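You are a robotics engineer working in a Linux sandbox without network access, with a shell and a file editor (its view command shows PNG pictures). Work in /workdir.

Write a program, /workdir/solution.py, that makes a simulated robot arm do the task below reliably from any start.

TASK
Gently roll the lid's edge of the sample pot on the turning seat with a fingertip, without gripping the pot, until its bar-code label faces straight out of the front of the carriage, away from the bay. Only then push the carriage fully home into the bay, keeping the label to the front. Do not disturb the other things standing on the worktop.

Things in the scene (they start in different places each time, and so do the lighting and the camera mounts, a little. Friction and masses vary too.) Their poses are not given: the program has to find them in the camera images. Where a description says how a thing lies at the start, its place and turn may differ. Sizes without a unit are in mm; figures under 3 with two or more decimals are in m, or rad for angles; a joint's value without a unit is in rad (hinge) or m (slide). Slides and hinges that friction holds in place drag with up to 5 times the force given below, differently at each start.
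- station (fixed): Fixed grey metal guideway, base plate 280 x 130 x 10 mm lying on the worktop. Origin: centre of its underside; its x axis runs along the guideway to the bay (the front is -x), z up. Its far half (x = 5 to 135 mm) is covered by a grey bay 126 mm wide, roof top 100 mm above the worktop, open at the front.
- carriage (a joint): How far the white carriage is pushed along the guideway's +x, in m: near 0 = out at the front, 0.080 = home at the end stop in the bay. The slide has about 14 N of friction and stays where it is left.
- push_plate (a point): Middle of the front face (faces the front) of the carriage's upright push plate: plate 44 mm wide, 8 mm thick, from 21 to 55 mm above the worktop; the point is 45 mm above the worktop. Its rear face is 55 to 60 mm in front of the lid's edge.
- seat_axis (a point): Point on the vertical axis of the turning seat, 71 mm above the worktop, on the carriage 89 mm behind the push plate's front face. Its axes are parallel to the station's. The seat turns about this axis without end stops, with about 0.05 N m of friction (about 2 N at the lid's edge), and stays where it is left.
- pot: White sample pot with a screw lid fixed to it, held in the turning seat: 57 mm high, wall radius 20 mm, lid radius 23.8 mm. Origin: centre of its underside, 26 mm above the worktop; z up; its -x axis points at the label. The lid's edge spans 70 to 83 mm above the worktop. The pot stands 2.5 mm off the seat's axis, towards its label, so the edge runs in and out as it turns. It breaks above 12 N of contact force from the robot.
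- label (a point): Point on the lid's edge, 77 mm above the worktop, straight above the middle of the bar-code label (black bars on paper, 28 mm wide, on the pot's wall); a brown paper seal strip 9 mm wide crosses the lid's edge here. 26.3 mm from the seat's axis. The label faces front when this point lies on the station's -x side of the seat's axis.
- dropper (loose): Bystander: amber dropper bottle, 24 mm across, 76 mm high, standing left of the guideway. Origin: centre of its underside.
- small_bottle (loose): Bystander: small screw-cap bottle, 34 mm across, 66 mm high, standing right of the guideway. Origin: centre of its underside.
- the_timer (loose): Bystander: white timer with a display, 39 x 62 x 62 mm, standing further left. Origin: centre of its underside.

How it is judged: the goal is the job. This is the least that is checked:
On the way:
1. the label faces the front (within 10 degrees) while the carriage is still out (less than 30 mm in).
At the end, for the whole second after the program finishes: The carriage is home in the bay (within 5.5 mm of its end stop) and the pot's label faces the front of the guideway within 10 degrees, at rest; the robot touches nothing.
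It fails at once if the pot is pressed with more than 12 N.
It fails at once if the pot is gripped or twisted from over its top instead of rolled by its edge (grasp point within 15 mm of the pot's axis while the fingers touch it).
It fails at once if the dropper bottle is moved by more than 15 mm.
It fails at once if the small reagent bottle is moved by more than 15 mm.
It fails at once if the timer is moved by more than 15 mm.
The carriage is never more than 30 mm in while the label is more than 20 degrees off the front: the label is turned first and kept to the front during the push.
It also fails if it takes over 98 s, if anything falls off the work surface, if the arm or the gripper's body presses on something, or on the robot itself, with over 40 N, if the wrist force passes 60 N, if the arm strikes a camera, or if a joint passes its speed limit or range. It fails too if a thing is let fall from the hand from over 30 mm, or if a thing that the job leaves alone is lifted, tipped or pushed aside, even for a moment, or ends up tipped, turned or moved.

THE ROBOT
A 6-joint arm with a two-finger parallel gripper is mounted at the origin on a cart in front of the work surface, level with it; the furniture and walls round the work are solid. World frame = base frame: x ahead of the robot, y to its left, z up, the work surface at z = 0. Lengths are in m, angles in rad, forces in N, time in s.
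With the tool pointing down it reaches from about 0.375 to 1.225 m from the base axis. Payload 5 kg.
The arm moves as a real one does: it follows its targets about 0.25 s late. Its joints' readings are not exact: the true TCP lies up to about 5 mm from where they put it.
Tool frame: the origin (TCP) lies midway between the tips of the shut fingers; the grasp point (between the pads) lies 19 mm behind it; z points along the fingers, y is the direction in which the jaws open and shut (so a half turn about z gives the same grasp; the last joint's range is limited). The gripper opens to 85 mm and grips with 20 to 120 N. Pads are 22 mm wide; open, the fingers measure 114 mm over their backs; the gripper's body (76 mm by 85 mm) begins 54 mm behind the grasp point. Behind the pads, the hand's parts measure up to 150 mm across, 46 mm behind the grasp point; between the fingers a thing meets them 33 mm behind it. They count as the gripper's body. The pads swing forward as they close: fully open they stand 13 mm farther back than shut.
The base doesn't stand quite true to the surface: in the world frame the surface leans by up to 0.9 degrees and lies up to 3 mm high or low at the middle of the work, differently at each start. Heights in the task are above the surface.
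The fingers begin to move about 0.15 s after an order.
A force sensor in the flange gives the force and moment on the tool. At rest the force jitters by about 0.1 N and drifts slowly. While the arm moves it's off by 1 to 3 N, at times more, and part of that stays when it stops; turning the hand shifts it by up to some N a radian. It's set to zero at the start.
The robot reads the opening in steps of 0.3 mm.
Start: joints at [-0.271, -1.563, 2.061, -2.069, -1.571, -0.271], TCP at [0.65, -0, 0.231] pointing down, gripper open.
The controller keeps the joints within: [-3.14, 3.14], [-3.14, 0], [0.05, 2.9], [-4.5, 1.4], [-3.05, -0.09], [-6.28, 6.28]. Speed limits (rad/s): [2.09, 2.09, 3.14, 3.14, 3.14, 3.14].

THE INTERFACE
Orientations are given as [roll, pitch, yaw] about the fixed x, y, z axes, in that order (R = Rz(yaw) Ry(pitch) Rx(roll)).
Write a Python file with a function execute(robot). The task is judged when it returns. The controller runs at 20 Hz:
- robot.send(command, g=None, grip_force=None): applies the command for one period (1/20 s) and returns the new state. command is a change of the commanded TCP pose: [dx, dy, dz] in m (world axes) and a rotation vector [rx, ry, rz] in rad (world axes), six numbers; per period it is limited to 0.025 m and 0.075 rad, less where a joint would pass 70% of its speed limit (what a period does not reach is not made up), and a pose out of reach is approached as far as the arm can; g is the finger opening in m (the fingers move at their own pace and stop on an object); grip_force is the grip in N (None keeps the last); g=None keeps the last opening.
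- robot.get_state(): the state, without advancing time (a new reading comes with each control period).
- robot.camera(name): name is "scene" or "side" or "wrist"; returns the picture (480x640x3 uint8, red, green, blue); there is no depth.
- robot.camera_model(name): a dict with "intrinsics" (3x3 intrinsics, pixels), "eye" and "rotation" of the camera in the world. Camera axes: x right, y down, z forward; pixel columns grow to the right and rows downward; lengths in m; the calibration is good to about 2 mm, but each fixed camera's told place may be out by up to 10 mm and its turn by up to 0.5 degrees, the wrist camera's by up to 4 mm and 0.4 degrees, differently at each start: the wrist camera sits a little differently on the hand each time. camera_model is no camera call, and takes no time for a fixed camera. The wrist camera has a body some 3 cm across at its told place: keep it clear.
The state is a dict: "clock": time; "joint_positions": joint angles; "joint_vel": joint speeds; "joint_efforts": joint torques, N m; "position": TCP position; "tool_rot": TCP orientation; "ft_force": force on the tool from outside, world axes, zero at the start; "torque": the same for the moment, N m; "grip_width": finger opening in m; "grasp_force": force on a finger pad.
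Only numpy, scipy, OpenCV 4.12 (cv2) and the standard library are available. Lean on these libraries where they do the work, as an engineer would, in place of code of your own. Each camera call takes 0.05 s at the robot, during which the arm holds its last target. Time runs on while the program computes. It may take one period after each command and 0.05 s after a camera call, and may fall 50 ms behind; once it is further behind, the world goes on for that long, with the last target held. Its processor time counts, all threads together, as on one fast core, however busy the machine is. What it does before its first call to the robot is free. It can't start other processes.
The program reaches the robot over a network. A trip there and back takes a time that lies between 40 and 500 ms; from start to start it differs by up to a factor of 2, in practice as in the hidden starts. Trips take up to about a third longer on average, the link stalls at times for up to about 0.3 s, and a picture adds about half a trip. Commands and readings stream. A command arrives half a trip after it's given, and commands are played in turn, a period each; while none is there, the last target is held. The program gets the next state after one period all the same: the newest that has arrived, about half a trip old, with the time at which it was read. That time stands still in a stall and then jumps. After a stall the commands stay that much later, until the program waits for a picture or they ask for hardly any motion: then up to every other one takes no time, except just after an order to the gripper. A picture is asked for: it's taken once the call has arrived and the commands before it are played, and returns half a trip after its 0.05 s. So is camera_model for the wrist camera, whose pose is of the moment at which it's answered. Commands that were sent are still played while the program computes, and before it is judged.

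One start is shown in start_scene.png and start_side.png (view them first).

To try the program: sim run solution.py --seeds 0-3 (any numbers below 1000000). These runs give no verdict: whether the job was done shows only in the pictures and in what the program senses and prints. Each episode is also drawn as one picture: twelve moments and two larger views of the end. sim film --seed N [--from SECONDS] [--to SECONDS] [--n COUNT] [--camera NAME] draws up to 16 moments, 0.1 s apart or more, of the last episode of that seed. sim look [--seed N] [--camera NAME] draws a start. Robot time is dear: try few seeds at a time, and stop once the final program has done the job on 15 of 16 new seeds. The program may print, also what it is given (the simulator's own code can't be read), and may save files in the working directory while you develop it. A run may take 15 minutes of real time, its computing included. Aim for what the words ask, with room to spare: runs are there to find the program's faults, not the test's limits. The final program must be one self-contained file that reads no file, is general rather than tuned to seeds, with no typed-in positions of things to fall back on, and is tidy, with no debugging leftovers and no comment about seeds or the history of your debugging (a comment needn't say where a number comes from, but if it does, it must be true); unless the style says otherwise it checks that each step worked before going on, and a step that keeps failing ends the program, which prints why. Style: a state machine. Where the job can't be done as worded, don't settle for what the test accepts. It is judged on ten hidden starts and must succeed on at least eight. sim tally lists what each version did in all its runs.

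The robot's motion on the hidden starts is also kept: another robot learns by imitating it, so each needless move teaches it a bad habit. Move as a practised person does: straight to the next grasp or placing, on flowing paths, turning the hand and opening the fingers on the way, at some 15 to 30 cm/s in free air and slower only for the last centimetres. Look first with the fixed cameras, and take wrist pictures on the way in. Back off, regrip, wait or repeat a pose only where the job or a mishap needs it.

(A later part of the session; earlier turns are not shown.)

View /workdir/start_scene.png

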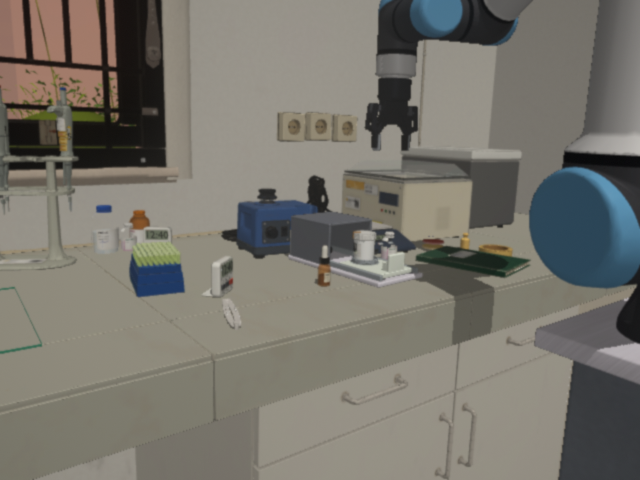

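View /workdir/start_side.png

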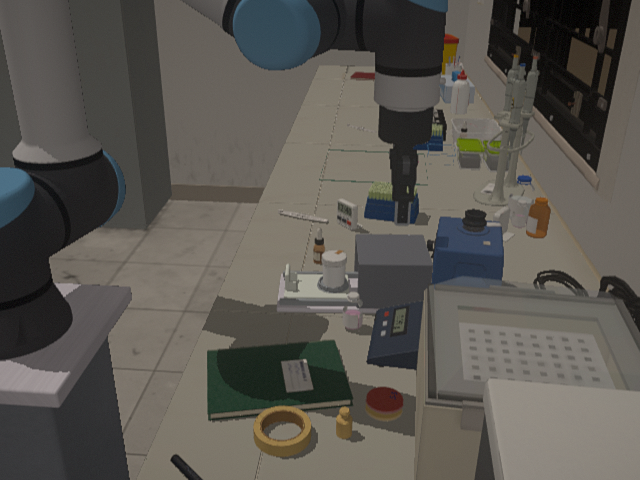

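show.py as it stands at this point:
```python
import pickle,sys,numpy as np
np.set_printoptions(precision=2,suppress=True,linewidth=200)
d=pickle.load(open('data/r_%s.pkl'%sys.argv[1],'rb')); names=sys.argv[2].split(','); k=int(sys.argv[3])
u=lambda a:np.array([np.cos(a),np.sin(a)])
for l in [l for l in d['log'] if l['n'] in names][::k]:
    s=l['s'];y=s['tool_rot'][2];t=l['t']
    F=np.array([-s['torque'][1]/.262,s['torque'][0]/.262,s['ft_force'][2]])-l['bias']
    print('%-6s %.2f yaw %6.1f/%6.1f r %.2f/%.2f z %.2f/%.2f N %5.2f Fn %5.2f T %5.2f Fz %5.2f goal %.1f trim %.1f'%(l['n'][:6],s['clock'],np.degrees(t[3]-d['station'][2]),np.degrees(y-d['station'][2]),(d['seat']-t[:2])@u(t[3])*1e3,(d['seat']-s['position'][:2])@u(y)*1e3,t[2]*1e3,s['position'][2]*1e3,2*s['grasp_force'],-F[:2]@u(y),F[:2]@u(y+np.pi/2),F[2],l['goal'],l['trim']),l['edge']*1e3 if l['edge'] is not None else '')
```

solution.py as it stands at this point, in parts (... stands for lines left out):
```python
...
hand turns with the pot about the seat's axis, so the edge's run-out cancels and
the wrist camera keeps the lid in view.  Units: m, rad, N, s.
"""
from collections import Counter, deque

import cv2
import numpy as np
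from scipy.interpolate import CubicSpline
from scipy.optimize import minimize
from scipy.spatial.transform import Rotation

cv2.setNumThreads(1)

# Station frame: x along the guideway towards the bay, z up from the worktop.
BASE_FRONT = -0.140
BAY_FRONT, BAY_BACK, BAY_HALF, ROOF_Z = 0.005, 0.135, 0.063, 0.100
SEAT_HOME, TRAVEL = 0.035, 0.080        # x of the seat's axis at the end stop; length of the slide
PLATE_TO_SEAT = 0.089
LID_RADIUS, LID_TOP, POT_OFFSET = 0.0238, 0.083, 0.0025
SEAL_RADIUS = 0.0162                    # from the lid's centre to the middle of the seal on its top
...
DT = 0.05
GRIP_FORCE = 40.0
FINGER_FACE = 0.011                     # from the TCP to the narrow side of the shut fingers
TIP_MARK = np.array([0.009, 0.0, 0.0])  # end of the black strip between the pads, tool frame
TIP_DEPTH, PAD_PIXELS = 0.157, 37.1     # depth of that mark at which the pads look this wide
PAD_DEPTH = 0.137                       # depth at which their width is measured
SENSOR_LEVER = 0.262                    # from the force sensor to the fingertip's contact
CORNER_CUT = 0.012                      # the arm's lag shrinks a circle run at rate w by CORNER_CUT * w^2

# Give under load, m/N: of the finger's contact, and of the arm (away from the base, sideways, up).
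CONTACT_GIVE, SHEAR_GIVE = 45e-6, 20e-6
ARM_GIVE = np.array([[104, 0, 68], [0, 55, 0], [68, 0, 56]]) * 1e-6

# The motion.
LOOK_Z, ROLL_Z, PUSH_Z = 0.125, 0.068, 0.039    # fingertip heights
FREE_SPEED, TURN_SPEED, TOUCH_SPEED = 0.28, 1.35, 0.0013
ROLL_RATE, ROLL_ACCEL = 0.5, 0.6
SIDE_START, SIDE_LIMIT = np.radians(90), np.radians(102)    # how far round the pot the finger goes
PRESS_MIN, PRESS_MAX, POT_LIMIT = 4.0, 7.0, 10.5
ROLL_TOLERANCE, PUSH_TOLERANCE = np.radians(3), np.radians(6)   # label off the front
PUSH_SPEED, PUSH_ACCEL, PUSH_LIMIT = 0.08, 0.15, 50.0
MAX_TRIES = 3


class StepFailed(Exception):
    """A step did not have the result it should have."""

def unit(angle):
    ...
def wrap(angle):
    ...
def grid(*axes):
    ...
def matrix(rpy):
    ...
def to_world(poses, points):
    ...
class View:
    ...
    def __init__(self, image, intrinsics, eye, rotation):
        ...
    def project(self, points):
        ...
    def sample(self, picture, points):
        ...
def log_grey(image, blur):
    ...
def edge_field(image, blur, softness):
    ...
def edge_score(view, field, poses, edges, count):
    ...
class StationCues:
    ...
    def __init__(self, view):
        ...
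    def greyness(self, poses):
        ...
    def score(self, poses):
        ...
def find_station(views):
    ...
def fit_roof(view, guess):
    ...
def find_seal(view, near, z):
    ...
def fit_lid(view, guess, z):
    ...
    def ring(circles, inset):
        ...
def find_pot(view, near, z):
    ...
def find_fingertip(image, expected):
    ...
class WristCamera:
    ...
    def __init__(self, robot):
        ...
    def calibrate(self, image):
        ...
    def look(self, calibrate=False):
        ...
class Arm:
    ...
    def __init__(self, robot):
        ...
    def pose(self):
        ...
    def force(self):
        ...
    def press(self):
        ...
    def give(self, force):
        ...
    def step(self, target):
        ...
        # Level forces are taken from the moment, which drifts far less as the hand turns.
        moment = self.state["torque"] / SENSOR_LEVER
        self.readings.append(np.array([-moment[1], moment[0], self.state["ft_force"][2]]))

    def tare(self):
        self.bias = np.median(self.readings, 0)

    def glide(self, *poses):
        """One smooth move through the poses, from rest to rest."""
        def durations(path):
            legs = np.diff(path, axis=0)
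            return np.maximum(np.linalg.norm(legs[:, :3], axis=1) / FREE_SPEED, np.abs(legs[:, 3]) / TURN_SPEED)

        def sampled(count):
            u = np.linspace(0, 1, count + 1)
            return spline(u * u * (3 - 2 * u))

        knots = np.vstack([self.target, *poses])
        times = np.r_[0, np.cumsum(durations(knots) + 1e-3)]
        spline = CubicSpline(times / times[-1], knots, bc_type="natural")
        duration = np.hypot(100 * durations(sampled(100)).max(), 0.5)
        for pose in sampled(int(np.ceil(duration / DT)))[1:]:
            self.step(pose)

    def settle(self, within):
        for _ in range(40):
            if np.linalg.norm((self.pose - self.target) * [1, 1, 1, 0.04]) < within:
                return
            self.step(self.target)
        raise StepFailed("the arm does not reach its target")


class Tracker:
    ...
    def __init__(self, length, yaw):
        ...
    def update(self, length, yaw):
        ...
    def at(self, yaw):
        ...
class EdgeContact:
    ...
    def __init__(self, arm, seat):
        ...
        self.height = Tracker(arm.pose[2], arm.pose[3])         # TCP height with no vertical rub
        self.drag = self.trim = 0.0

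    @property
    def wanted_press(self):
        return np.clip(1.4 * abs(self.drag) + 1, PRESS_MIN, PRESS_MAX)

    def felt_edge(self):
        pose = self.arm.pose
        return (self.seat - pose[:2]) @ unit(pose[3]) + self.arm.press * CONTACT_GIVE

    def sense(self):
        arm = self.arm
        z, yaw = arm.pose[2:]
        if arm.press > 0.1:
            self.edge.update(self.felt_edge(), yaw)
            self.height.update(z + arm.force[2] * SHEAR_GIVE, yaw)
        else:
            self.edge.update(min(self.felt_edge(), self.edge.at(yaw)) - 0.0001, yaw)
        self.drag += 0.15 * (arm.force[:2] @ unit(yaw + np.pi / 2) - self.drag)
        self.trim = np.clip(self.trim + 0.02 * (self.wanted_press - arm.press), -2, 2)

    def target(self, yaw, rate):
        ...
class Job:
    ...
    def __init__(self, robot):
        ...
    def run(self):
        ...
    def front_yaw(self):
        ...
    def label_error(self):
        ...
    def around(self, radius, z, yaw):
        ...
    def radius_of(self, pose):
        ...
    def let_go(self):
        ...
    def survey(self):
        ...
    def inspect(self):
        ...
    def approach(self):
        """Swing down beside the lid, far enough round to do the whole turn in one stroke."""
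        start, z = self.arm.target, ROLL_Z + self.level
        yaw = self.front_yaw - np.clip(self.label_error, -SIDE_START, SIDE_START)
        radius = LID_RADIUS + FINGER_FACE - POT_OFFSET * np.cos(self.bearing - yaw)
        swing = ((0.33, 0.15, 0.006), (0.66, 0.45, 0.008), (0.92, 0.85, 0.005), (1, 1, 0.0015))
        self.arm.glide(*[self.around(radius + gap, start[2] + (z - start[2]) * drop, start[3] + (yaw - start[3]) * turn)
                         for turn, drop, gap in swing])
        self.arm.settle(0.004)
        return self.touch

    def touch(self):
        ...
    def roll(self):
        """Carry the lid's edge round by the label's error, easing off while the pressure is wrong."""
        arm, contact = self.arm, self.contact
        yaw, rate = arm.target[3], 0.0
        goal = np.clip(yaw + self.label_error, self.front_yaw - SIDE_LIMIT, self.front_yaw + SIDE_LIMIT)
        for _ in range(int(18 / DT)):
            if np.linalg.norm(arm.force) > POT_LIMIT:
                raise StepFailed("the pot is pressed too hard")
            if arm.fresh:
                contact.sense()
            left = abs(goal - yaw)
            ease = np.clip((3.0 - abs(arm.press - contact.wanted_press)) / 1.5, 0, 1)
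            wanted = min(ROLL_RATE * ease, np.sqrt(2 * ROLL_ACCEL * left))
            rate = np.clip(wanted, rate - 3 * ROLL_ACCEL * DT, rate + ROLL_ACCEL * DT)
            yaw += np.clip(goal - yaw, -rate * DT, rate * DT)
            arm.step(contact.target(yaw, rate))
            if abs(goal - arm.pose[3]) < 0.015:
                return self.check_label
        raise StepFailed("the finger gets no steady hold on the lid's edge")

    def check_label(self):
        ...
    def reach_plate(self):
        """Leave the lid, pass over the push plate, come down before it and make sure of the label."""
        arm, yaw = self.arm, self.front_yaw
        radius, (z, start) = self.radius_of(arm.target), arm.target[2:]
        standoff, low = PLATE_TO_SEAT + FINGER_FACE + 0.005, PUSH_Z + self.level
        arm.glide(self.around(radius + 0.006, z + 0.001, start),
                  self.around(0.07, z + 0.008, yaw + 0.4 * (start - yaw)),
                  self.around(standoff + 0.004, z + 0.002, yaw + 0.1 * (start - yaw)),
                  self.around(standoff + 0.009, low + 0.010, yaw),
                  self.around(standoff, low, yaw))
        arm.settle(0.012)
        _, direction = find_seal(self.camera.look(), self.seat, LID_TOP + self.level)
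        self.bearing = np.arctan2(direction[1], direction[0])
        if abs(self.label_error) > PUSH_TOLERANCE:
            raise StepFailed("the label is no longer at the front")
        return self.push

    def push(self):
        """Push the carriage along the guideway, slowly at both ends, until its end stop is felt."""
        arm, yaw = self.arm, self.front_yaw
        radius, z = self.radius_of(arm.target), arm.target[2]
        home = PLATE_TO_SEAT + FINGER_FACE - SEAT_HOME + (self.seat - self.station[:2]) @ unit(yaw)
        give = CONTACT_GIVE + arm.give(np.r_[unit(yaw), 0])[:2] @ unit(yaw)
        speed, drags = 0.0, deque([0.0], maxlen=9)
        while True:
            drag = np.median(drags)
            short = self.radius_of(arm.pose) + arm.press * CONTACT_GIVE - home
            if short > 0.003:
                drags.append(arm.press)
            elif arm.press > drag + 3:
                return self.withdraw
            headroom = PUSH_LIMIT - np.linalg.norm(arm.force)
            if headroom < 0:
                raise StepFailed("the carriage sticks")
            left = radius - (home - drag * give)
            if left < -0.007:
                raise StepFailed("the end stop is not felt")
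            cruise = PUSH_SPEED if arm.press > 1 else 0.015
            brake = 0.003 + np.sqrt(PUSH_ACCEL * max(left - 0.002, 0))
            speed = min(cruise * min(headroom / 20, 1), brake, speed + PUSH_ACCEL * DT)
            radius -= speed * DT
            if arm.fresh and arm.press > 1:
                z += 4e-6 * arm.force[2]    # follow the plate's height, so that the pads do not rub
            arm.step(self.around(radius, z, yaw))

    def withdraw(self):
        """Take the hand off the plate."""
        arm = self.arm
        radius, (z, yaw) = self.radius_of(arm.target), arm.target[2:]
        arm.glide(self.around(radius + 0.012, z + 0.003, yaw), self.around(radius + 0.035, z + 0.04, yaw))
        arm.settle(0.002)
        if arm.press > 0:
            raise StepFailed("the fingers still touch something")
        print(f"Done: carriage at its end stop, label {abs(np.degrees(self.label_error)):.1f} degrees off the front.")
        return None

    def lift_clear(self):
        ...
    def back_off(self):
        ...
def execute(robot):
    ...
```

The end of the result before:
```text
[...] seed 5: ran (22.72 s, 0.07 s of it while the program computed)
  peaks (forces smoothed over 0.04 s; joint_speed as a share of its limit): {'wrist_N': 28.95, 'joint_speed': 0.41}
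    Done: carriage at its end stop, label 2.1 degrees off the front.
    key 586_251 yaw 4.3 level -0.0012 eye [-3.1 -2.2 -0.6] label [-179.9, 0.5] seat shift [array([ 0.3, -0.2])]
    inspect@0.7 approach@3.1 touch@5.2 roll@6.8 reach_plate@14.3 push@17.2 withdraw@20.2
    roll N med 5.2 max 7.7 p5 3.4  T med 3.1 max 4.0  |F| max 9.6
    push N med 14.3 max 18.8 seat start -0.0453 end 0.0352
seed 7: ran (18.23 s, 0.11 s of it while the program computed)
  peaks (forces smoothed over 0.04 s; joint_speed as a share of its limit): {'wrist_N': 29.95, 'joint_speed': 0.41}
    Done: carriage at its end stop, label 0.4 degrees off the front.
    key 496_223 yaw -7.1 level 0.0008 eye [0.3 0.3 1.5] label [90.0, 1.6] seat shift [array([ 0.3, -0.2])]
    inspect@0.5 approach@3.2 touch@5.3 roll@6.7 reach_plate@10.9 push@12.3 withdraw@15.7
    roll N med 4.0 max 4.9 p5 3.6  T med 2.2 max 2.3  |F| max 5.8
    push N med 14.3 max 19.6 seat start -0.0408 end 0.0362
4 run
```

```bash
cd /workdir; python3 show.py 586_251 roll 3; python3 show.py 562_357 push,back_off,withdraw 2 | cut -c1-100
cat > t8.py <<'E'
from solution import *
import pickle,glob
ims=[]
for f in sorted(glob.glob('data/r_*')):
    d=pickle.load(open(f,'rb'));K,turn,told,eye=d['cam']
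    n,st,im,s,_=[p for p in d['pics'] if p[1]=='inspect'][0]
    h=matrix(s['tool_rot']);v=View(im,K,s['position']+h@eye,h@turn)
    P=grid(np.linspace(.03,-.07,400),np.linspace(.08,-.08,640),[.1+d['level']])
    t=v.sample(im,to_world(d['station'],P).reshape(400,640,3))
    for c in range(0,640,20): t[100,c:c+4]=(255,0,0)
    for r in range(0,100,20): t[r:r+4,68]=t[r:r+4,572]=(255,0,0)
    ims.append(t);print(f,(v.eye[:2]-d['station'][:2])@unit(d['station'][2]))
cv2.imwrite('m.png',np.vstack([np.hstack(ims[:2]),np.hstack(ims[2:4])])[...,::-1])
E
python3 t8.py
```

View /workdir/m.png

```text
roll   6.75 yaw  -90.0/ -90.0 r 34.32/34.69 z 66.63/66.77 N  0.99 Fn  1.03 T -0.07 Fz  0.08 goal 4.0 trim 0.1 [34.76  0.   66.74  0.  ]
roll   6.90 yaw  -89.7/ -90.0 r 34.26/34.58 z 66.64/66.75 N  2.36 Fn  2.49 T -0.12 Fz  0.53 goal 4.0 trim 0.2 [34.72 -0.   66.75 -0.  ]
roll   7.04 yaw  -88.7/ -89.9 r 34.26/34.55 z 66.66/66.71 N  3.14 Fn  3.30 T -0.27 Fz  1.09 goal 4.0 trim 0.3 [34.71  0.   66.76  0.  ]
roll   7.20 yaw  -86.9/ -89.5 r 34.26/34.52 z 66.66/66.75 N  3.36 Fn  3.53 T  1.09 Fz  0.75 goal 4.0 trim 0.3 [34.7  -0.01 66.75  0.  ]
roll   7.33 yaw  -84.3/ -88.5 r 34.23/34.49 z 66.64/66.83 N  3.49 Fn  3.81 T  2.48 Fz -0.38 goal 4.0 trim 0.4 [34.66 -0.07 66.77  0.03]
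roll   7.49 yaw  -81.0/ -86.7 r 34.25/34.48 z 66.63/66.80 N  4.15 Fn  4.58 T  2.71 Fz -0.44 goal 4.0 trim 0.4 [34.65 -0.08 66.79  0.07]
roll   7.65 yaw  -76.9/ -84.0 r 34.30/34.50 z 66.61/66.80 N  4.55 Fn  4.98 T  2.74 Fz -0.33 goal 4.0 trim 0.4 [34.66 -0.02 66.78  0.03]
roll   7.80 yaw  -72.6/ -80.7 r 34.31/34.42 z 66.60/66.76 N  4.43 Fn  4.87 T  2.72 Fz  0.34 goal 4.1 trim 0.4 [34.66 -0.02 66.78  0.  ]
roll   7.95 yaw  -68.3/ -76.8 r 34.20/34.43 z 66.56/66.77 N  3.91 Fn  4.42 T  2.70 Fz -0.19 goal 4.4 trim 0.4 [34.62 -0.25 66.76 -0.14]
roll   8.10 yaw  -64.0/ -72.6 r 34.13/34.39 z 66.54/66.77 N  4.36 Fn  4.89 T  2.74 Fz  0.43 goal 4.5 trim 0.4 [34.58 -0.36 66.73 -0.22]
roll   8.24 yaw  -59.7/ -68.7 r 34.12/34.38 z 66.59/66.70 N  4.92 Fn  5.48 T  2.70 Fz  0.63 goal 4.6 trim 0.4 [34.58 -0.32 66.75 -0.11]
roll   8.40 yaw  -55.4/ -65.5 r 34.13/34.31 z 66.60/66.73 N  4.99 Fn  5.51 T  2.83 Fz  0.61 goal 4.7 trim 0.4 [34.56 -0.22 66.73 -0.1 ]
roll   8.55 yaw  -51.1/ -62.2 r 34.12/34.34 z 66.62/66.69 N  5.10 Fn  5.70 T  2.86 Fz  1.16 goal 4.8 trim 0.4 [34.56 -0.2  66.73 -0.11]
roll   8.69 yaw  -46.8/ -58.6 r 34.12/34.32 z 66.61/66.63 N  5.20 Fn  5.84 T  2.86 Fz  0.58 goal 4.9 trim 0.3 [34.56 -0.14 66.71 -0.17]
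roll   8.85 yaw  -42.5/ -54.3 r 34.09/34.34 z 66.59/66.67 N  5.27 Fn  5.95 T  2.85 Fz  1.43 goal 4.9 trim 0.3 [34.54 -0.16 66.67 -0.26]
roll   8.99 yaw  -38.2/ -50.3 r 34.10/34.31 z 66.65/66.67 N  5.27 Fn  6.01 T  2.87 Fz  1.79 goal 5.0 trim 0.3 [34.55 -0.1  66.68 -0.15]
roll   9.15 yaw  -33.9/ -45.7 r 34.11/34.31 z 66.65/66.63 N  5.30 Fn  6.06 T  3.00 Fz  2.45 goal 5.0 trim 0.3 [34.56 -0.03 66.66 -0.2 ]
roll   9.28 yaw  -29.6/ -41.9 r 34.08/34.34 z 66.67/66.57 N  5.11 Fn  5.87 T  2.86 Fz  1.38 goal 5.1 trim 0.3 [34.55 -0.05 66.65 -0.2 ]
roll   9.45 yaw  -25.3/ -37.1 r 34.08/34.35 z 66.64/66.57 N  4.81 Fn  5.53 T  2.90 Fz  0.80 goal 5.1 trim 0.3 [34.56 -0.01 66.62 -0.29]
roll   9.59 yaw  -21.0/ -33.1 r 34.05/34.32 z 66.62/66.57 N  4.72 Fn  5.55 T  2.97 Fz  1.82 goal 5.1 trim 0.3 [34.55 -0.03 66.57 -0.34]
roll   9.75 yaw  -16.7/ -28.6 r 34.06/34.36 z 66.62/66.48 N  4.70 Fn  5.51 T  2.98 Fz  1.21 goal 5.1 trim 0.3 [34.57  0.09 66.55 -0.37]
roll   9.90 yaw  -12.4/ -24.3 r 34.03/34.31 z 66.62/66.50 N  4.78 Fn  5.60 T  2.99 Fz  1.55 goal 5.1 trim 0.3 [34.57  0.06 66.52 -0.36]
roll   10.05 yaw   -8.1/ -20.0 r 33.95/34.35 z 66.64/66.46 N  4.68 Fn  5.54 T  3.02 Fz  2.00 goal 5.1 trim 0.4 [34.55 -0.06 66.5  -0.33]
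roll   10.20 yaw   -3.8/ -15.7 r 33.96/34.36 z 66.64/66.42 N  4.75 Fn  5.68 T  3.02 Fz  1.36 goal 5.2 trim 0.4 [34.57  0.03 66.47 -0.34]
roll   10.35 yaw    0.5/ -11.4 r 33.95/34.34 z 66.61/66.43 N  4.92 Fn  5.85 T  3.05 Fz  1.69 goal 5.2 trim 0.4 [34.58  0.07 66.43 -0.41]
roll   10.50 yaw    4.8/  -7.1 r 33.88/34.34 z 66.70/66.39 N  4.96 Fn  5.80 T  3.11 Fz  1.58 goal 5.2 trim 0.4 [34.56 -0.03 66.44 -0.22]
roll   10.65 yaw    9.1/  -2.8 r 33.88/34.37 z 66.66/66.35 N  5.03 Fn  6.02 T  3.16 Fz  1.11 goal 5.3 trim 0.4 [34.58  0.06 66.4  -0.33]
roll   10.79 yaw   13.4/   1.3 r 33.85/34.32 z 66.68/66.35 N  5.03 Fn  6.05 T  3.26 Fz  0.85 goal 5.3 trim 0.5 [34.57  0.03 66.38 -0.29]
roll   10.94 yaw   17.7/   5.6 r 33.84/34.38 z 66.64/66.33 N  5.11 Fn  6.03 T  3.21 Fz  0.87 goal 5.4 trim 0.5 [34.58  0.07 66.34 -0.39]
roll   11.10 yaw   22.0/  10.1 r 33.84/34.35 z 66.66/66.29 N  5.37 Fn  6.37 T  3.24 Fz  1.05 goal 5.4 trim 0.5 [34.6   0.12 66.33 -0.33]
roll   11.25 yaw   26.3/  14.4 r 33.81/34.34 z 66.67/66.28 N  5.67 Fn  6.69 T  3.26 Fz  1.62 goal 5.5 trim 0.5 [34.6   0.07 66.31 -0.28]
roll   11.40 yaw   30.6/  18.7 r 33.79/34.36 z 66.69/66.25 N  5.79 Fn  6.82 T  3.38 Fz  1.04 goal 5.6 trim 0.5 [34.6   0.04 66.3  -0.23]
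roll   11.53 yaw   34.8/  22.5 r 33.82/34.36 z 66.64/66.23 N  5.91 Fn  6.95 T  3.49 Fz  1.60 goal 5.6 trim 0.5 [34.62  0.11 66.26 -0.35]
roll   11.70 yaw   39.1/  27.3 r 33.83/34.35 z 66.66/66.22 N  6.11 Fn  7.12 T  3.53 Fz  1.68 goal 5.7 trim 0.4 [34.63  0.15 66.25 -0.27]
roll   11.83 yaw   43.4/  31.1 r 33.83/34.37 z 66.66/66.18 N  6.42 Fn  7.47 T  3.52 Fz  1.76 goal 5.8 trim 0.4 [34.63  0.11 66.24 -0.25]
roll   12.00 yaw   47.7/  35.9 r 33.84/34.33 z 66.64/66.20 N  6.61 Fn  7.64 T  3.60 Fz  1.29 goal 5.9 trim 0.4 [34.64  0.09 66.21 -0.24]
roll   12.15 yaw   52.0/  40.2 r 33.84/34.34 z 66.66/66.17 N  6.77 Fn  7.88 T  3.66 Fz  2.06 goal 5.9 trim 0.3 [34.64  0.07 66.21 -0.17]
roll   12.30 yaw   56.3/  44.5 r 33.88/34.35 z 66.63/66.15 N  7.01 Fn  8.16 T  3.73 Fz  1.07 goal 6.0 trim 0.3 [34.66  0.11 66.19 -0.21]
roll   12.45 yaw   60.6/  48.8 r 33.89/34.34 z 66.63/66.17 N  7.19 Fn  8.24 T  3.68 Fz  0.47 goal 6.1 trim 0.2 [34.65  0.06 66.19 -0.16]
roll   12.60 yaw   64.9/  53.1 r 33.91/34.33 z 66.62/66.15 N  7.38 Fn  8.52 T  3.83 Fz  1.05 goal 6.1 trim 0.2 [34.66  0.06 66.18 -0.13]
roll   12.75 yaw   69.2/  57.4 r 33.94/34.34 z 66.61/66.16 N  7.54 Fn  8.62 T  3.86 Fz  0.40 goal 6.2 trim 0.1 [34.66  0.05 66.17 -0.11]
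roll   12.90 yaw   73.5/  61.7 r 34.02/34.34 z 66.56/66.15 N  7.64 Fn  8.69 T  3.88 Fz -0.31 goal 6.3 trim 0.0 [34.69  0.17 66.15 -0.19]
roll   13.05 yaw   77.8/  66.0 r 34.05/34.35 z 66.53/66.16 N  7.66 Fn  8.64 T  3.95 Fz -0.16 goal 6.4 trim -0.1 [34.7   0.14 66.14 -0.18]
roll   13.20 yaw   81.8/  70.3 r 34.03/34.33 z 66.52/66.14 N  7.57 Fn  8.54 T  3.95 Fz -1.22 goal 6.4 trim -0.1 [34.7   0.08 66.13 -0.15]
roll   13.34 yaw   85.0/  74.3 r 34.02/34.34 z 66.51/66.15 N  7.51 Fn  8.52 T  3.93 Fz -0.29 goal 6.5 trim -0.2 [34.7   0.08 66.13 -0.12]
roll   13.50 yaw   87.3/  78.7 r 33.99/34.37 z 66.53/66.12 N  7.59 Fn  8.53 T  4.02 Fz -0.41 goal 6.5 trim -0.3 [34.68 -0.01 66.14 -0.02]
roll   13.64 yaw   88.8/  82.1 r 34.01/34.36 z 66.52/66.14 N  7.62 Fn  8.62 T  3.95 Fz -0.74 goal 6.6 trim -0.3 [34.7   0.07 66.14 -0.02]
roll   13.79 yaw   89.4/  85.0 r 34.00/34.37 z 66.51/66.17 N  7.61 Fn  8.48 T  3.94 Fz -1.22 goal 6.6 trim -0.4 [34.7   0.04 66.13 -0.06]
roll   13.95 yaw   89.4/  87.3 r 34.02/34.38 z 66.52/66.19 N  7.43 Fn  8.37 T  4.03 Fz -1.08 goal 6.5 trim -0.5 [34.71  0.06 66.13 -0.02]
roll   14.10 yaw   89.4/  88.6 r 34.03/34.39 z 66.53/66.18 N  7.28 Fn  8.20 T  3.97 Fz -1.37 goal 6.6 trim -0.5 [34.71  0.08 66.15  0.03]
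push   15.97 yaw    0.0/  -0.2 r 104.62/106.03 z 40.18/42.10 N  0.00 Fn  0.00 T -0.11 Fz  0.05 goal 
push   16.07 yaw    0.0/  -0.1 r 103.12/105.51 z 40.18/41.09 N  0.00 Fn -0.03 T -0.12 Fz -0.09 goal 
push   16.17 yaw    0.0/  -0.1 r 101.62/105.02 z 40.18/40.63 N  0.00 Fn  0.01 T -0.12 Fz  0.26 goal 
push   16.27 yaw    0.0/  -0.0 r 100.12/103.98 z 40.18/40.40 N  0.00 Fn -0.01 T -0.12 Fz  0.04 goal 
push   16.37 yaw    0.0/  -0.0 r 98.62/102.88 z 40.18/40.28 N  0.00 Fn  0.03 T -0.09 Fz  0.01 goal 5
push   16.47 yaw    0.0/  -0.0 r 97.12/101.56 z 40.18/40.21 N  0.00 Fn -0.01 T -0.10 Fz -0.21 goal 5
push   16.57 yaw    0.0/   0.0 r 95.25/100.69 z 40.23/39.98 N 14.23 Fn 14.63 T -1.67 Fz 15.07 goal 5
push   16.67 yaw    0.0/   0.0 r 91.87/99.48 z 40.35/39.98 N 14.23 Fn 14.60 T -1.73 Fz 14.68 goal 5.
push   16.77 yaw    0.0/   0.0 r 87.00/97.61 z 40.46/40.01 N 14.34 Fn 14.82 T -1.66 Fz 13.80 goal 5.
push   16.87 yaw    0.0/   0.0 r 80.62/95.37 z 40.57/40.00 N 14.48 Fn 15.10 T -1.48 Fz 12.58 goal 5.
push   16.97 yaw    0.0/   0.0 r 72.87/91.94 z 40.67/40.00 N 14.67 Fn 15.35 T -1.18 Fz 12.00 goal 5.
push   17.06 yaw    0.0/   0.0 r 64.87/87.73 z 40.76/39.96 N 14.86 Fn 15.62 T -0.92 Fz  9.37 goal 5.
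push   17.17 yaw    0.0/   0.0 r 56.93/81.33 z 40.83/39.94 N 15.02 Fn 15.85 T -0.46 Fz  7.25 goal 5.
push   17.27 yaw    0.0/   0.0 r 49.64/74.45 z 40.88/39.98 N 15.09 Fn 16.00 T  0.01 Fz  4.75 goal 5.
push   17.38 yaw    0.0/   0.0 r 43.15/66.61 z 40.91/39.91 N 15.10 Fn 16.05 T  0.49 Fz  2.41 goal 5.
push   17.46 yaw    0.0/   0.0 r 37.48/60.51 z 40.93/39.91 N 15.05 Fn 16.03 T  0.89 Fz  2.37 goal 5.
push   17.52 yaw    0.0/   0.0 r 32.63/56.46 z 40.94/39.86 N 15.01 Fn 16.01 T  1.09 Fz  0.85 goal 5.
push   17.67 yaw    0.0/   0.0 r 28.62/46.77 z 40.94/39.82 N 14.78 Fn 15.85 T  1.73 Fz -0.72 goal 5.
push   17.77 yaw    0.0/   0.0 r 25.49/41.10 z 40.93/39.79 N 14.70 Fn 15.80 T  1.94 Fz -1.03 goal 5.
push   17.87 yaw    0.0/   0.0 r 23.27/36.88 z 40.92/39.75 N 14.61 Fn 15.70 T  2.17 Fz -1.35 goal 5.
push   17.97 yaw    0.0/   0.0 r 22.19/32.86 z 40.91/39.73 N 14.51 Fn 15.64 T  2.29 Fz -2.20 goal 5.
push   18.07 yaw    0.0/   0.0 r 21.89/29.38 z 40.89/39.67 N 14.36 Fn 15.39 T  2.47 Fz -1.85 goal 5.
push   18.18 yaw    0.0/   0.0 r 21.59/26.98 z 40.88/39.72 N 14.23 Fn 15.25 T  2.62 Fz -2.09 goal 5.
push   18.27 yaw    0.0/   0.0 r 21.29/25.48 z 40.86/39.70 N 14.14 Fn 15.23 T  2.64 Fz -2.13 goal 5.
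push   18.37 yaw    0.0/   0.0 r 20.99/24.63 z 40.84/39.69 N 14.10 Fn 15.21 T  2.63 Fz -1.77 goal 5.
push   18.48 yaw    0.0/   0.0 r 20.69/24.46 z 40.86/39.56 N 29.02 Fn 30.39 T  0.70 Fz 14.24 goal 5.
push   18.57 yaw    0.0/   0.0 r 20.39/24.32 z 40.99/39.56 N 35.94 Fn 37.44 T -0.44 Fz 21.57 goal 5.
push   18.67 yaw    0.0/   0.0 r 20.09/24.28 z 41.18/39.51 N 42.03 Fn 43.69 T -1.40 Fz 27.26 goal 5.
back_o 18.77 yaw    0.0/   0.0 r 20.96/24.24 z 41.18/39.46 N 46.91 Fn 48.67 T -1.99 Fz 31.53 goal 5.
back_o 18.87 yaw    0.0/   0.0 r 23.09/24.13 z 41.18/39.55 N 48.97 Fn 50.83 T -2.20 Fz 32.80 goal 5.
back_o 18.97 yaw    0.0/   0.0 r 25.77/24.25 z 41.18/39.57 N 41.97 Fn 43.78 T -1.26 Fz 24.73 goal 5.
back_o 19.07 yaw    0.0/   0.0 r 28.26/24.52 z 41.18/39.69 N 20.53 Fn 21.86 T  2.34 Fz  1.85 goal 5.
back_o 19.18 yaw    0.0/   0.0 r 29.85/24.84 z 41.18/40.21 N  3.38 Fn  3.77 T  0.59 Fz -3.20 goal 5.
push   19.27 yaw    0.0/   0.0 r 29.71/25.43 z 41.18/41.00 N  0.00 Fn -0.08 T -0.04 Fz -0.16 goal 5.
push   19.38 yaw    0.0/  -0.0 r 28.21/27.26 z 41.18/41.17 N  0.00 Fn  0.07 T -0.06 Fz -0.24 goal 5.
push   19.48 yaw    0.0/   0.0 r 26.71/28.42 z 41.18/41.15 N  0.00 Fn  0.14 T -0.08 Fz -0.33 goal 5.
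push   19.57 yaw    0.0/   0.0 r 25.21/28.54 z 41.18/41.14 N  0.00 Fn  0.07 T -0.10 Fz -0.10 goal 5.
push   19.68 yaw    0.0/   0.0 r 24.24/27.82 z 41.18/41.16 N  0.00 Fn  0.07 T -0.11 Fz  0.13 goal 5.
push   19.77 yaw    0.0/   0.0 r 23.94/26.89 z 41.18/41.17 N  0.00 Fn  0.01 T -0.11 Fz -0.55 goal 5.
push   19.86 yaw    0.0/  -0.0 r 23.64/25.88 z 41.18/41.14 N  0.00 Fn  0.01 T -0.07 Fz -0.34 goal 5.
push   19.97 yaw    0.0/  -0.0 r 23.34/24.96 z 41.18/41.17 N  0.01 Fn  0.00 T -0.07 Fz -0.12 goal 5.
withdr 20.07 yaw    0.0/   0.0 r 24.29/24.74 z 41.36/41.05 N 13.20 Fn 13.57 T -1.77 Fz 13.48 goal 5.
withdr 20.17 yaw    0.0/   0.0 r 31.78/24.69 z 42.96/41.02 N 19.68 Fn 20.15 T -2.81 Fz 19.95 goal 5.
withdr 20.27 yaw    0.0/   0.0 r 41.75/24.90 z 48.50/41.20 N  2.57 Fn  2.64 T -0.25 Fz  0.72 goal 5.
withdr 20.37 yaw    0.0/   0.0 r 49.72/26.90 z 59.41/41.94 N  0.00 Fn -0.26 T -0.08 Fz -0.36 goal 5.
withdr 20.46 yaw    0.0/  -0.0 r 54.95/31.93 z 71.73/44.15 N  0.00 Fn -0.12 T -0.14 Fz -1.41 goal 5.
withdr 20.57 yaw    0.0/  -0.0 r 57.79/39.49 z 79.98/50.05 N  0.00 Fn  0.07 T -0.13 Fz -0.87 goal 5.
withdr 20.67 yaw    0.0/   0.0 r 58.19/45.95 z 81.18/58.55 N  0.00 Fn  0.17 T -0.05 Fz -0.32 goal 5.
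withdr 20.77 yaw    0.0/   0.0 r 58.19/50.96 z 81.18/67.41 N  0.00 Fn  0.19 T -0.13 Fz -0.01 goal 5.
withdr 20.87 yaw    0.0/   0.0 r 58.19/54.24 z 81.18/73.83 N  0.00 Fn  0.15 T -0.09 Fz -0.27 goal 5.
withdr 20.98 yaw    0.0/   0.0 r 58.19/56.26 z 81.18/77.71 N  0.00 Fn  0.08 T -0.11 Fz -0.03 goal 5.
withdr 21.06 yaw    0.0/   0.0 r 58.19/57.12 z 81.18/79.25 N  0.00 Fn  0.04 T -0.12 Fz  0.04 goal 5.
data/r_496_223.pkl -0.004098055830142578
data/r_562_357.pkl 0.005703882922049928
data/r_586_251.pkl -0.01228520622698491
data/r_591_209.pkl -0.004061349033190641
```

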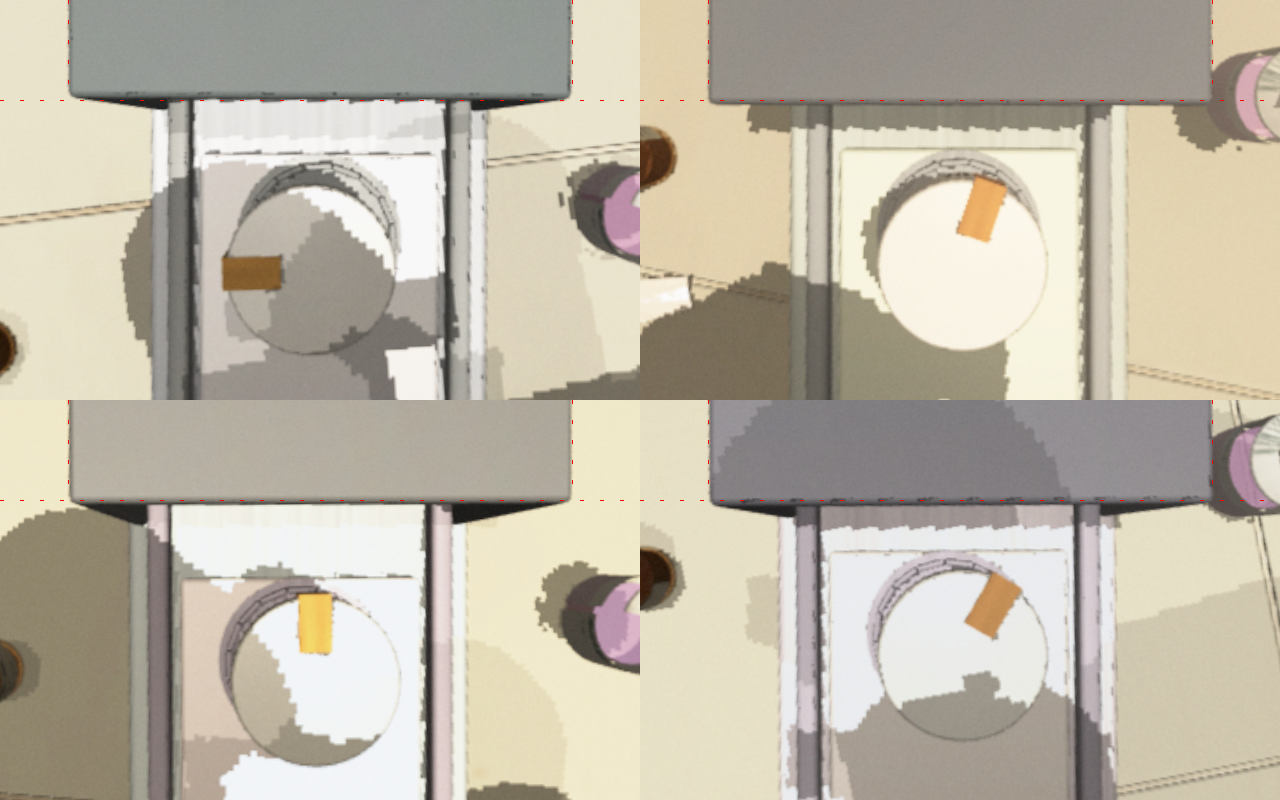

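```bash
cd /workdir; python3 - <<'E'
s=open('solution.py').read()
def rep(a,b):
    global s
    assert s.count(a)==1,a
    s=s.replace(a,b)
def between(a,b,new):
    global s
    i=s.index(a);j=s.index(b,i);s=s[:i]+new+s[j:]
rep("import CubicSpline","import PchipInterpolator")
between("    def glide(","    def settle(",'''    def glide(self, *poses, speed=FREE_SPEED):
        """One smooth move through the poses, from rest to rest."""
        def clock(path):
            legs = np.diff(path, axis=0)
            times = np.maximum(np.linalg.norm(legs[:, :3], axis=1) / speed, np.abs(legs[:, 3]) / TURN_SPEED)
            return np.r_[0, np.cumsum(times + 1e-6)]

        knots = np.vstack([self.target, *poses])
        path = PchipInterpolator(clock(knots), knots)(np.linspace(0, clock(knots)[-1], 200))
        times = clock(path)
        pace = np.convolve(np.ones(int(np.ceil(times[-1] / DT))), np.hanning(RAMP_STEPS + 2)[1:-1])
        for pose in PchipInterpolator(times, path)(np.cumsum(pace) / pace.sum() * times[-1]):
            self.step(pose)

''')
rep("FREE_SPEED, TURN_SPEED, TOUCH_SPEED = 0.28, 1.35, 0.0013","FREE_SPEED, NEAR_SPEED, TOUCH_SPEED = 0.26, 0.15, 0.0013\nTURN_SPEED, RAMP_STEPS = 1.35, 11")
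rep("PUSH_SPEED, PUSH_ACCEL, PUSH_LIMIT = 0.08, 0.15, 50.0","PUSH_SPEED, PUSH_ACCEL, PUSH_LIMIT = 0.08, 0.15, 45.0\nCREEP_SPEED, CREEP_ZONE = 0.0035, 0.004         # just before the end stop")
rep("np.clip(1.4 * abs(self.drag) + 1,","np.clip(1.1 * abs(self.drag) + 1.2,")
rep("self.trim + 0.02 *","self.trim + 0.03 *")
rep("    def felt_edge(self):",'''    @property
    def load(self):
        """The whole force on the pot."""
        return np.linalg.norm([self.arm.press, self.drag, self.arm.force[2]])

    def felt_edge(self):''')
rep("if np.linalg.norm(arm.force) > POT_LIMIT:","if contact.load > POT_LIMIT:")
between("        swing = ((0.33","        self.arm.settle(0.004)",'''        gap = 0.0015 * (1 + np.cos(yaw - self.front_yaw))   # the camera is less sure along the guideway
        swing = ((0.3, 0.15, 0.005), (0.6, 0.45, 0.007), (0.9, 0.85, 0.004), (1, 1, 0))
        self.arm.glide(*[self.around(radius + gap + wide, start[2] + (z - start[2]) * drop,
                                     start[3] + (yaw - start[3]) * turn) for turn, drop, wide in swing],
                       speed=NEAR_SPEED)
''')
between("        arm.glide(self.around(radius + 0.006","        arm.settle(0.012)",'''        arm.glide(self.around(radius + 0.006, z + 0.001, start),
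                  self.around(0.07, z + 0.010, yaw + 0.45 * (start - yaw)),
                  self.around(standoff + 0.006, z + 0.006, yaw + 0.1 * (start - yaw)),
                  self.around(standoff + 0.012, low + 0.012, yaw),
                  self.around(standoff, low, yaw), speed=NEAR_SPEED)
''')
between("            short = self.radius_of","            radius -= speed * DT",'''            if self.radius_of(arm.pose) - home > CREEP_ZONE + 0.001:
                drags.append(arm.press)
            elif arm.press > drag + 3:
                return self.withdraw
            headroom = PUSH_LIMIT - np.linalg.norm(arm.force)
            if headroom < 0:
                raise StepFailed("the carriage sticks")
            left = radius - (home - drag * give)
            if left < -2 * CREEP_ZONE:
                raise StepFailed("the end stop is not felt")
            cruise = (PUSH_SPEED if arm.press > 1 else 0.015) * np.clip(headroom / 20, 0.2, 1)
            brake = CREEP_SPEED * arm.fresh + np.sqrt(PUSH_ACCEL * max(left - CREEP_ZONE, 0))
            speed = min(cruise, brake, speed + PUSH_ACCEL * DT)
''')
rep("self.around(radius + 0.035, z + 0.04, yaw))","self.around(radius + 0.035, z + 0.04, yaw),\n                  speed=NEAR_SPEED)")
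open('solution.py','w').write(s)
E
cat > t9.py <<'E'
from solution import *
from scipy.signal import lfilter
class Fake:
    def __init__(s,t): s.target=np.array(t);s.L=[s.target]
    def step(s,t): s.target=np.array(t);s.L.append(s.target)
    glide=Arm.glide
    def settle(s,w): raise KeyError
def lag(L):
    c=np.repeat(np.vstack([L,[L[-1]]*20]),10,0)-L[0]
    for tau in(.125,.125): a=np.exp(-.005/tau);c=lfilter([1-a],[1,-a],c,axis=0)
    return c+L[0]
for deg in [5,30,60,80,90,130,179]:
    j=Job.__new__(Job);j.station=np.zeros(3);j.level=0;j.seat=np.array([-.04,0]);j.bearing=np.pi-np.radians(deg)
    worst=[]
    for dx,dy in[(0,0),(.012,0),(-.012,0),(0,.018),(0,-.018),(.012,.018),(.012,-.018)]:
        j.arm=Fake([-.075+dx,dy,.125,0])
        try:j.approach()
        except KeyError:pass
        L=np.array(j.arm.L);p=lag(L);lid=j.seat+.0025*unit(j.bearing)
        gap=np.einsum('ij,ji->i',lid-p[:,:2],unit(p[:,3]))-.0348
        worst.append(gap[p[:,2]<.089].min())
    t1=len(L)*.05;m1=np.abs(np.diff(L[:,3])).max()
    end=L[-1,3]+np.radians(deg);j.arm=Fake(j.around(.036,.068,end))
    try:j.reach_plate()
    except KeyError:pass
    L=np.array(j.arm.L);p=lag(L);r=-.04-p[:,0]
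    over=(r<.1005)&(r>.06)
    k=np.argmax(np.linalg.norm(p[:,:2]-p[0,:2],axis=1)>.001)
    print(deg,'approach %.2fs step %.3f gap %.1f'%(t1,m1,min(worst)*1e3),'| plate %.2fs step %.3f z-clear %.1f x-clear %.1f yaw at release %.2f'%(len(L)*.05,np.abs(np.diff(L[:,3])).max(),(p[over,2].min()-.055)*1e3,(r[p[:,2]<.06].min()-.1)*1e3,np.degrees(p[k,3]-p[0,3])))
E
python3 t9.py
```

```text
5 approach 1.10s step 0.013 gap 3.0 | plate 1.35s step 0.000 z-clear 14.5 x-clear 5.0 yaw at release -0.00
30 approach 1.15s step 0.064 gap 2.8 | plate 1.35s step 0.000 z-clear 14.5 x-clear 5.0 yaw at release -0.00
60 approach 1.40s step 0.065 gap 2.3 | plate 1.35s step 0.000 z-clear 14.5 x-clear 5.0 yaw at release -0.00
80 approach 1.60s step 0.067 gap 1.8 | plate 1.35s step 0.000 z-clear 14.5 x-clear 5.0 yaw at release 0.00
90 approach 1.75s step 0.066 gap 1.5 | plate 1.35s step 0.000 z-clear 14.5 x-clear 5.0 yaw at release 0.00
130 approach 1.75s step 0.066 gap 1.5 | plate 1.55s step 0.064 z-clear 15.9 x-clear 5.0 yaw at release -0.00
179 approach 1.75s step 0.065 gap 1.5 | plate 2.00s step 0.067 z-clear 16.8 x-clear 5.0 yaw at release -0.00
```

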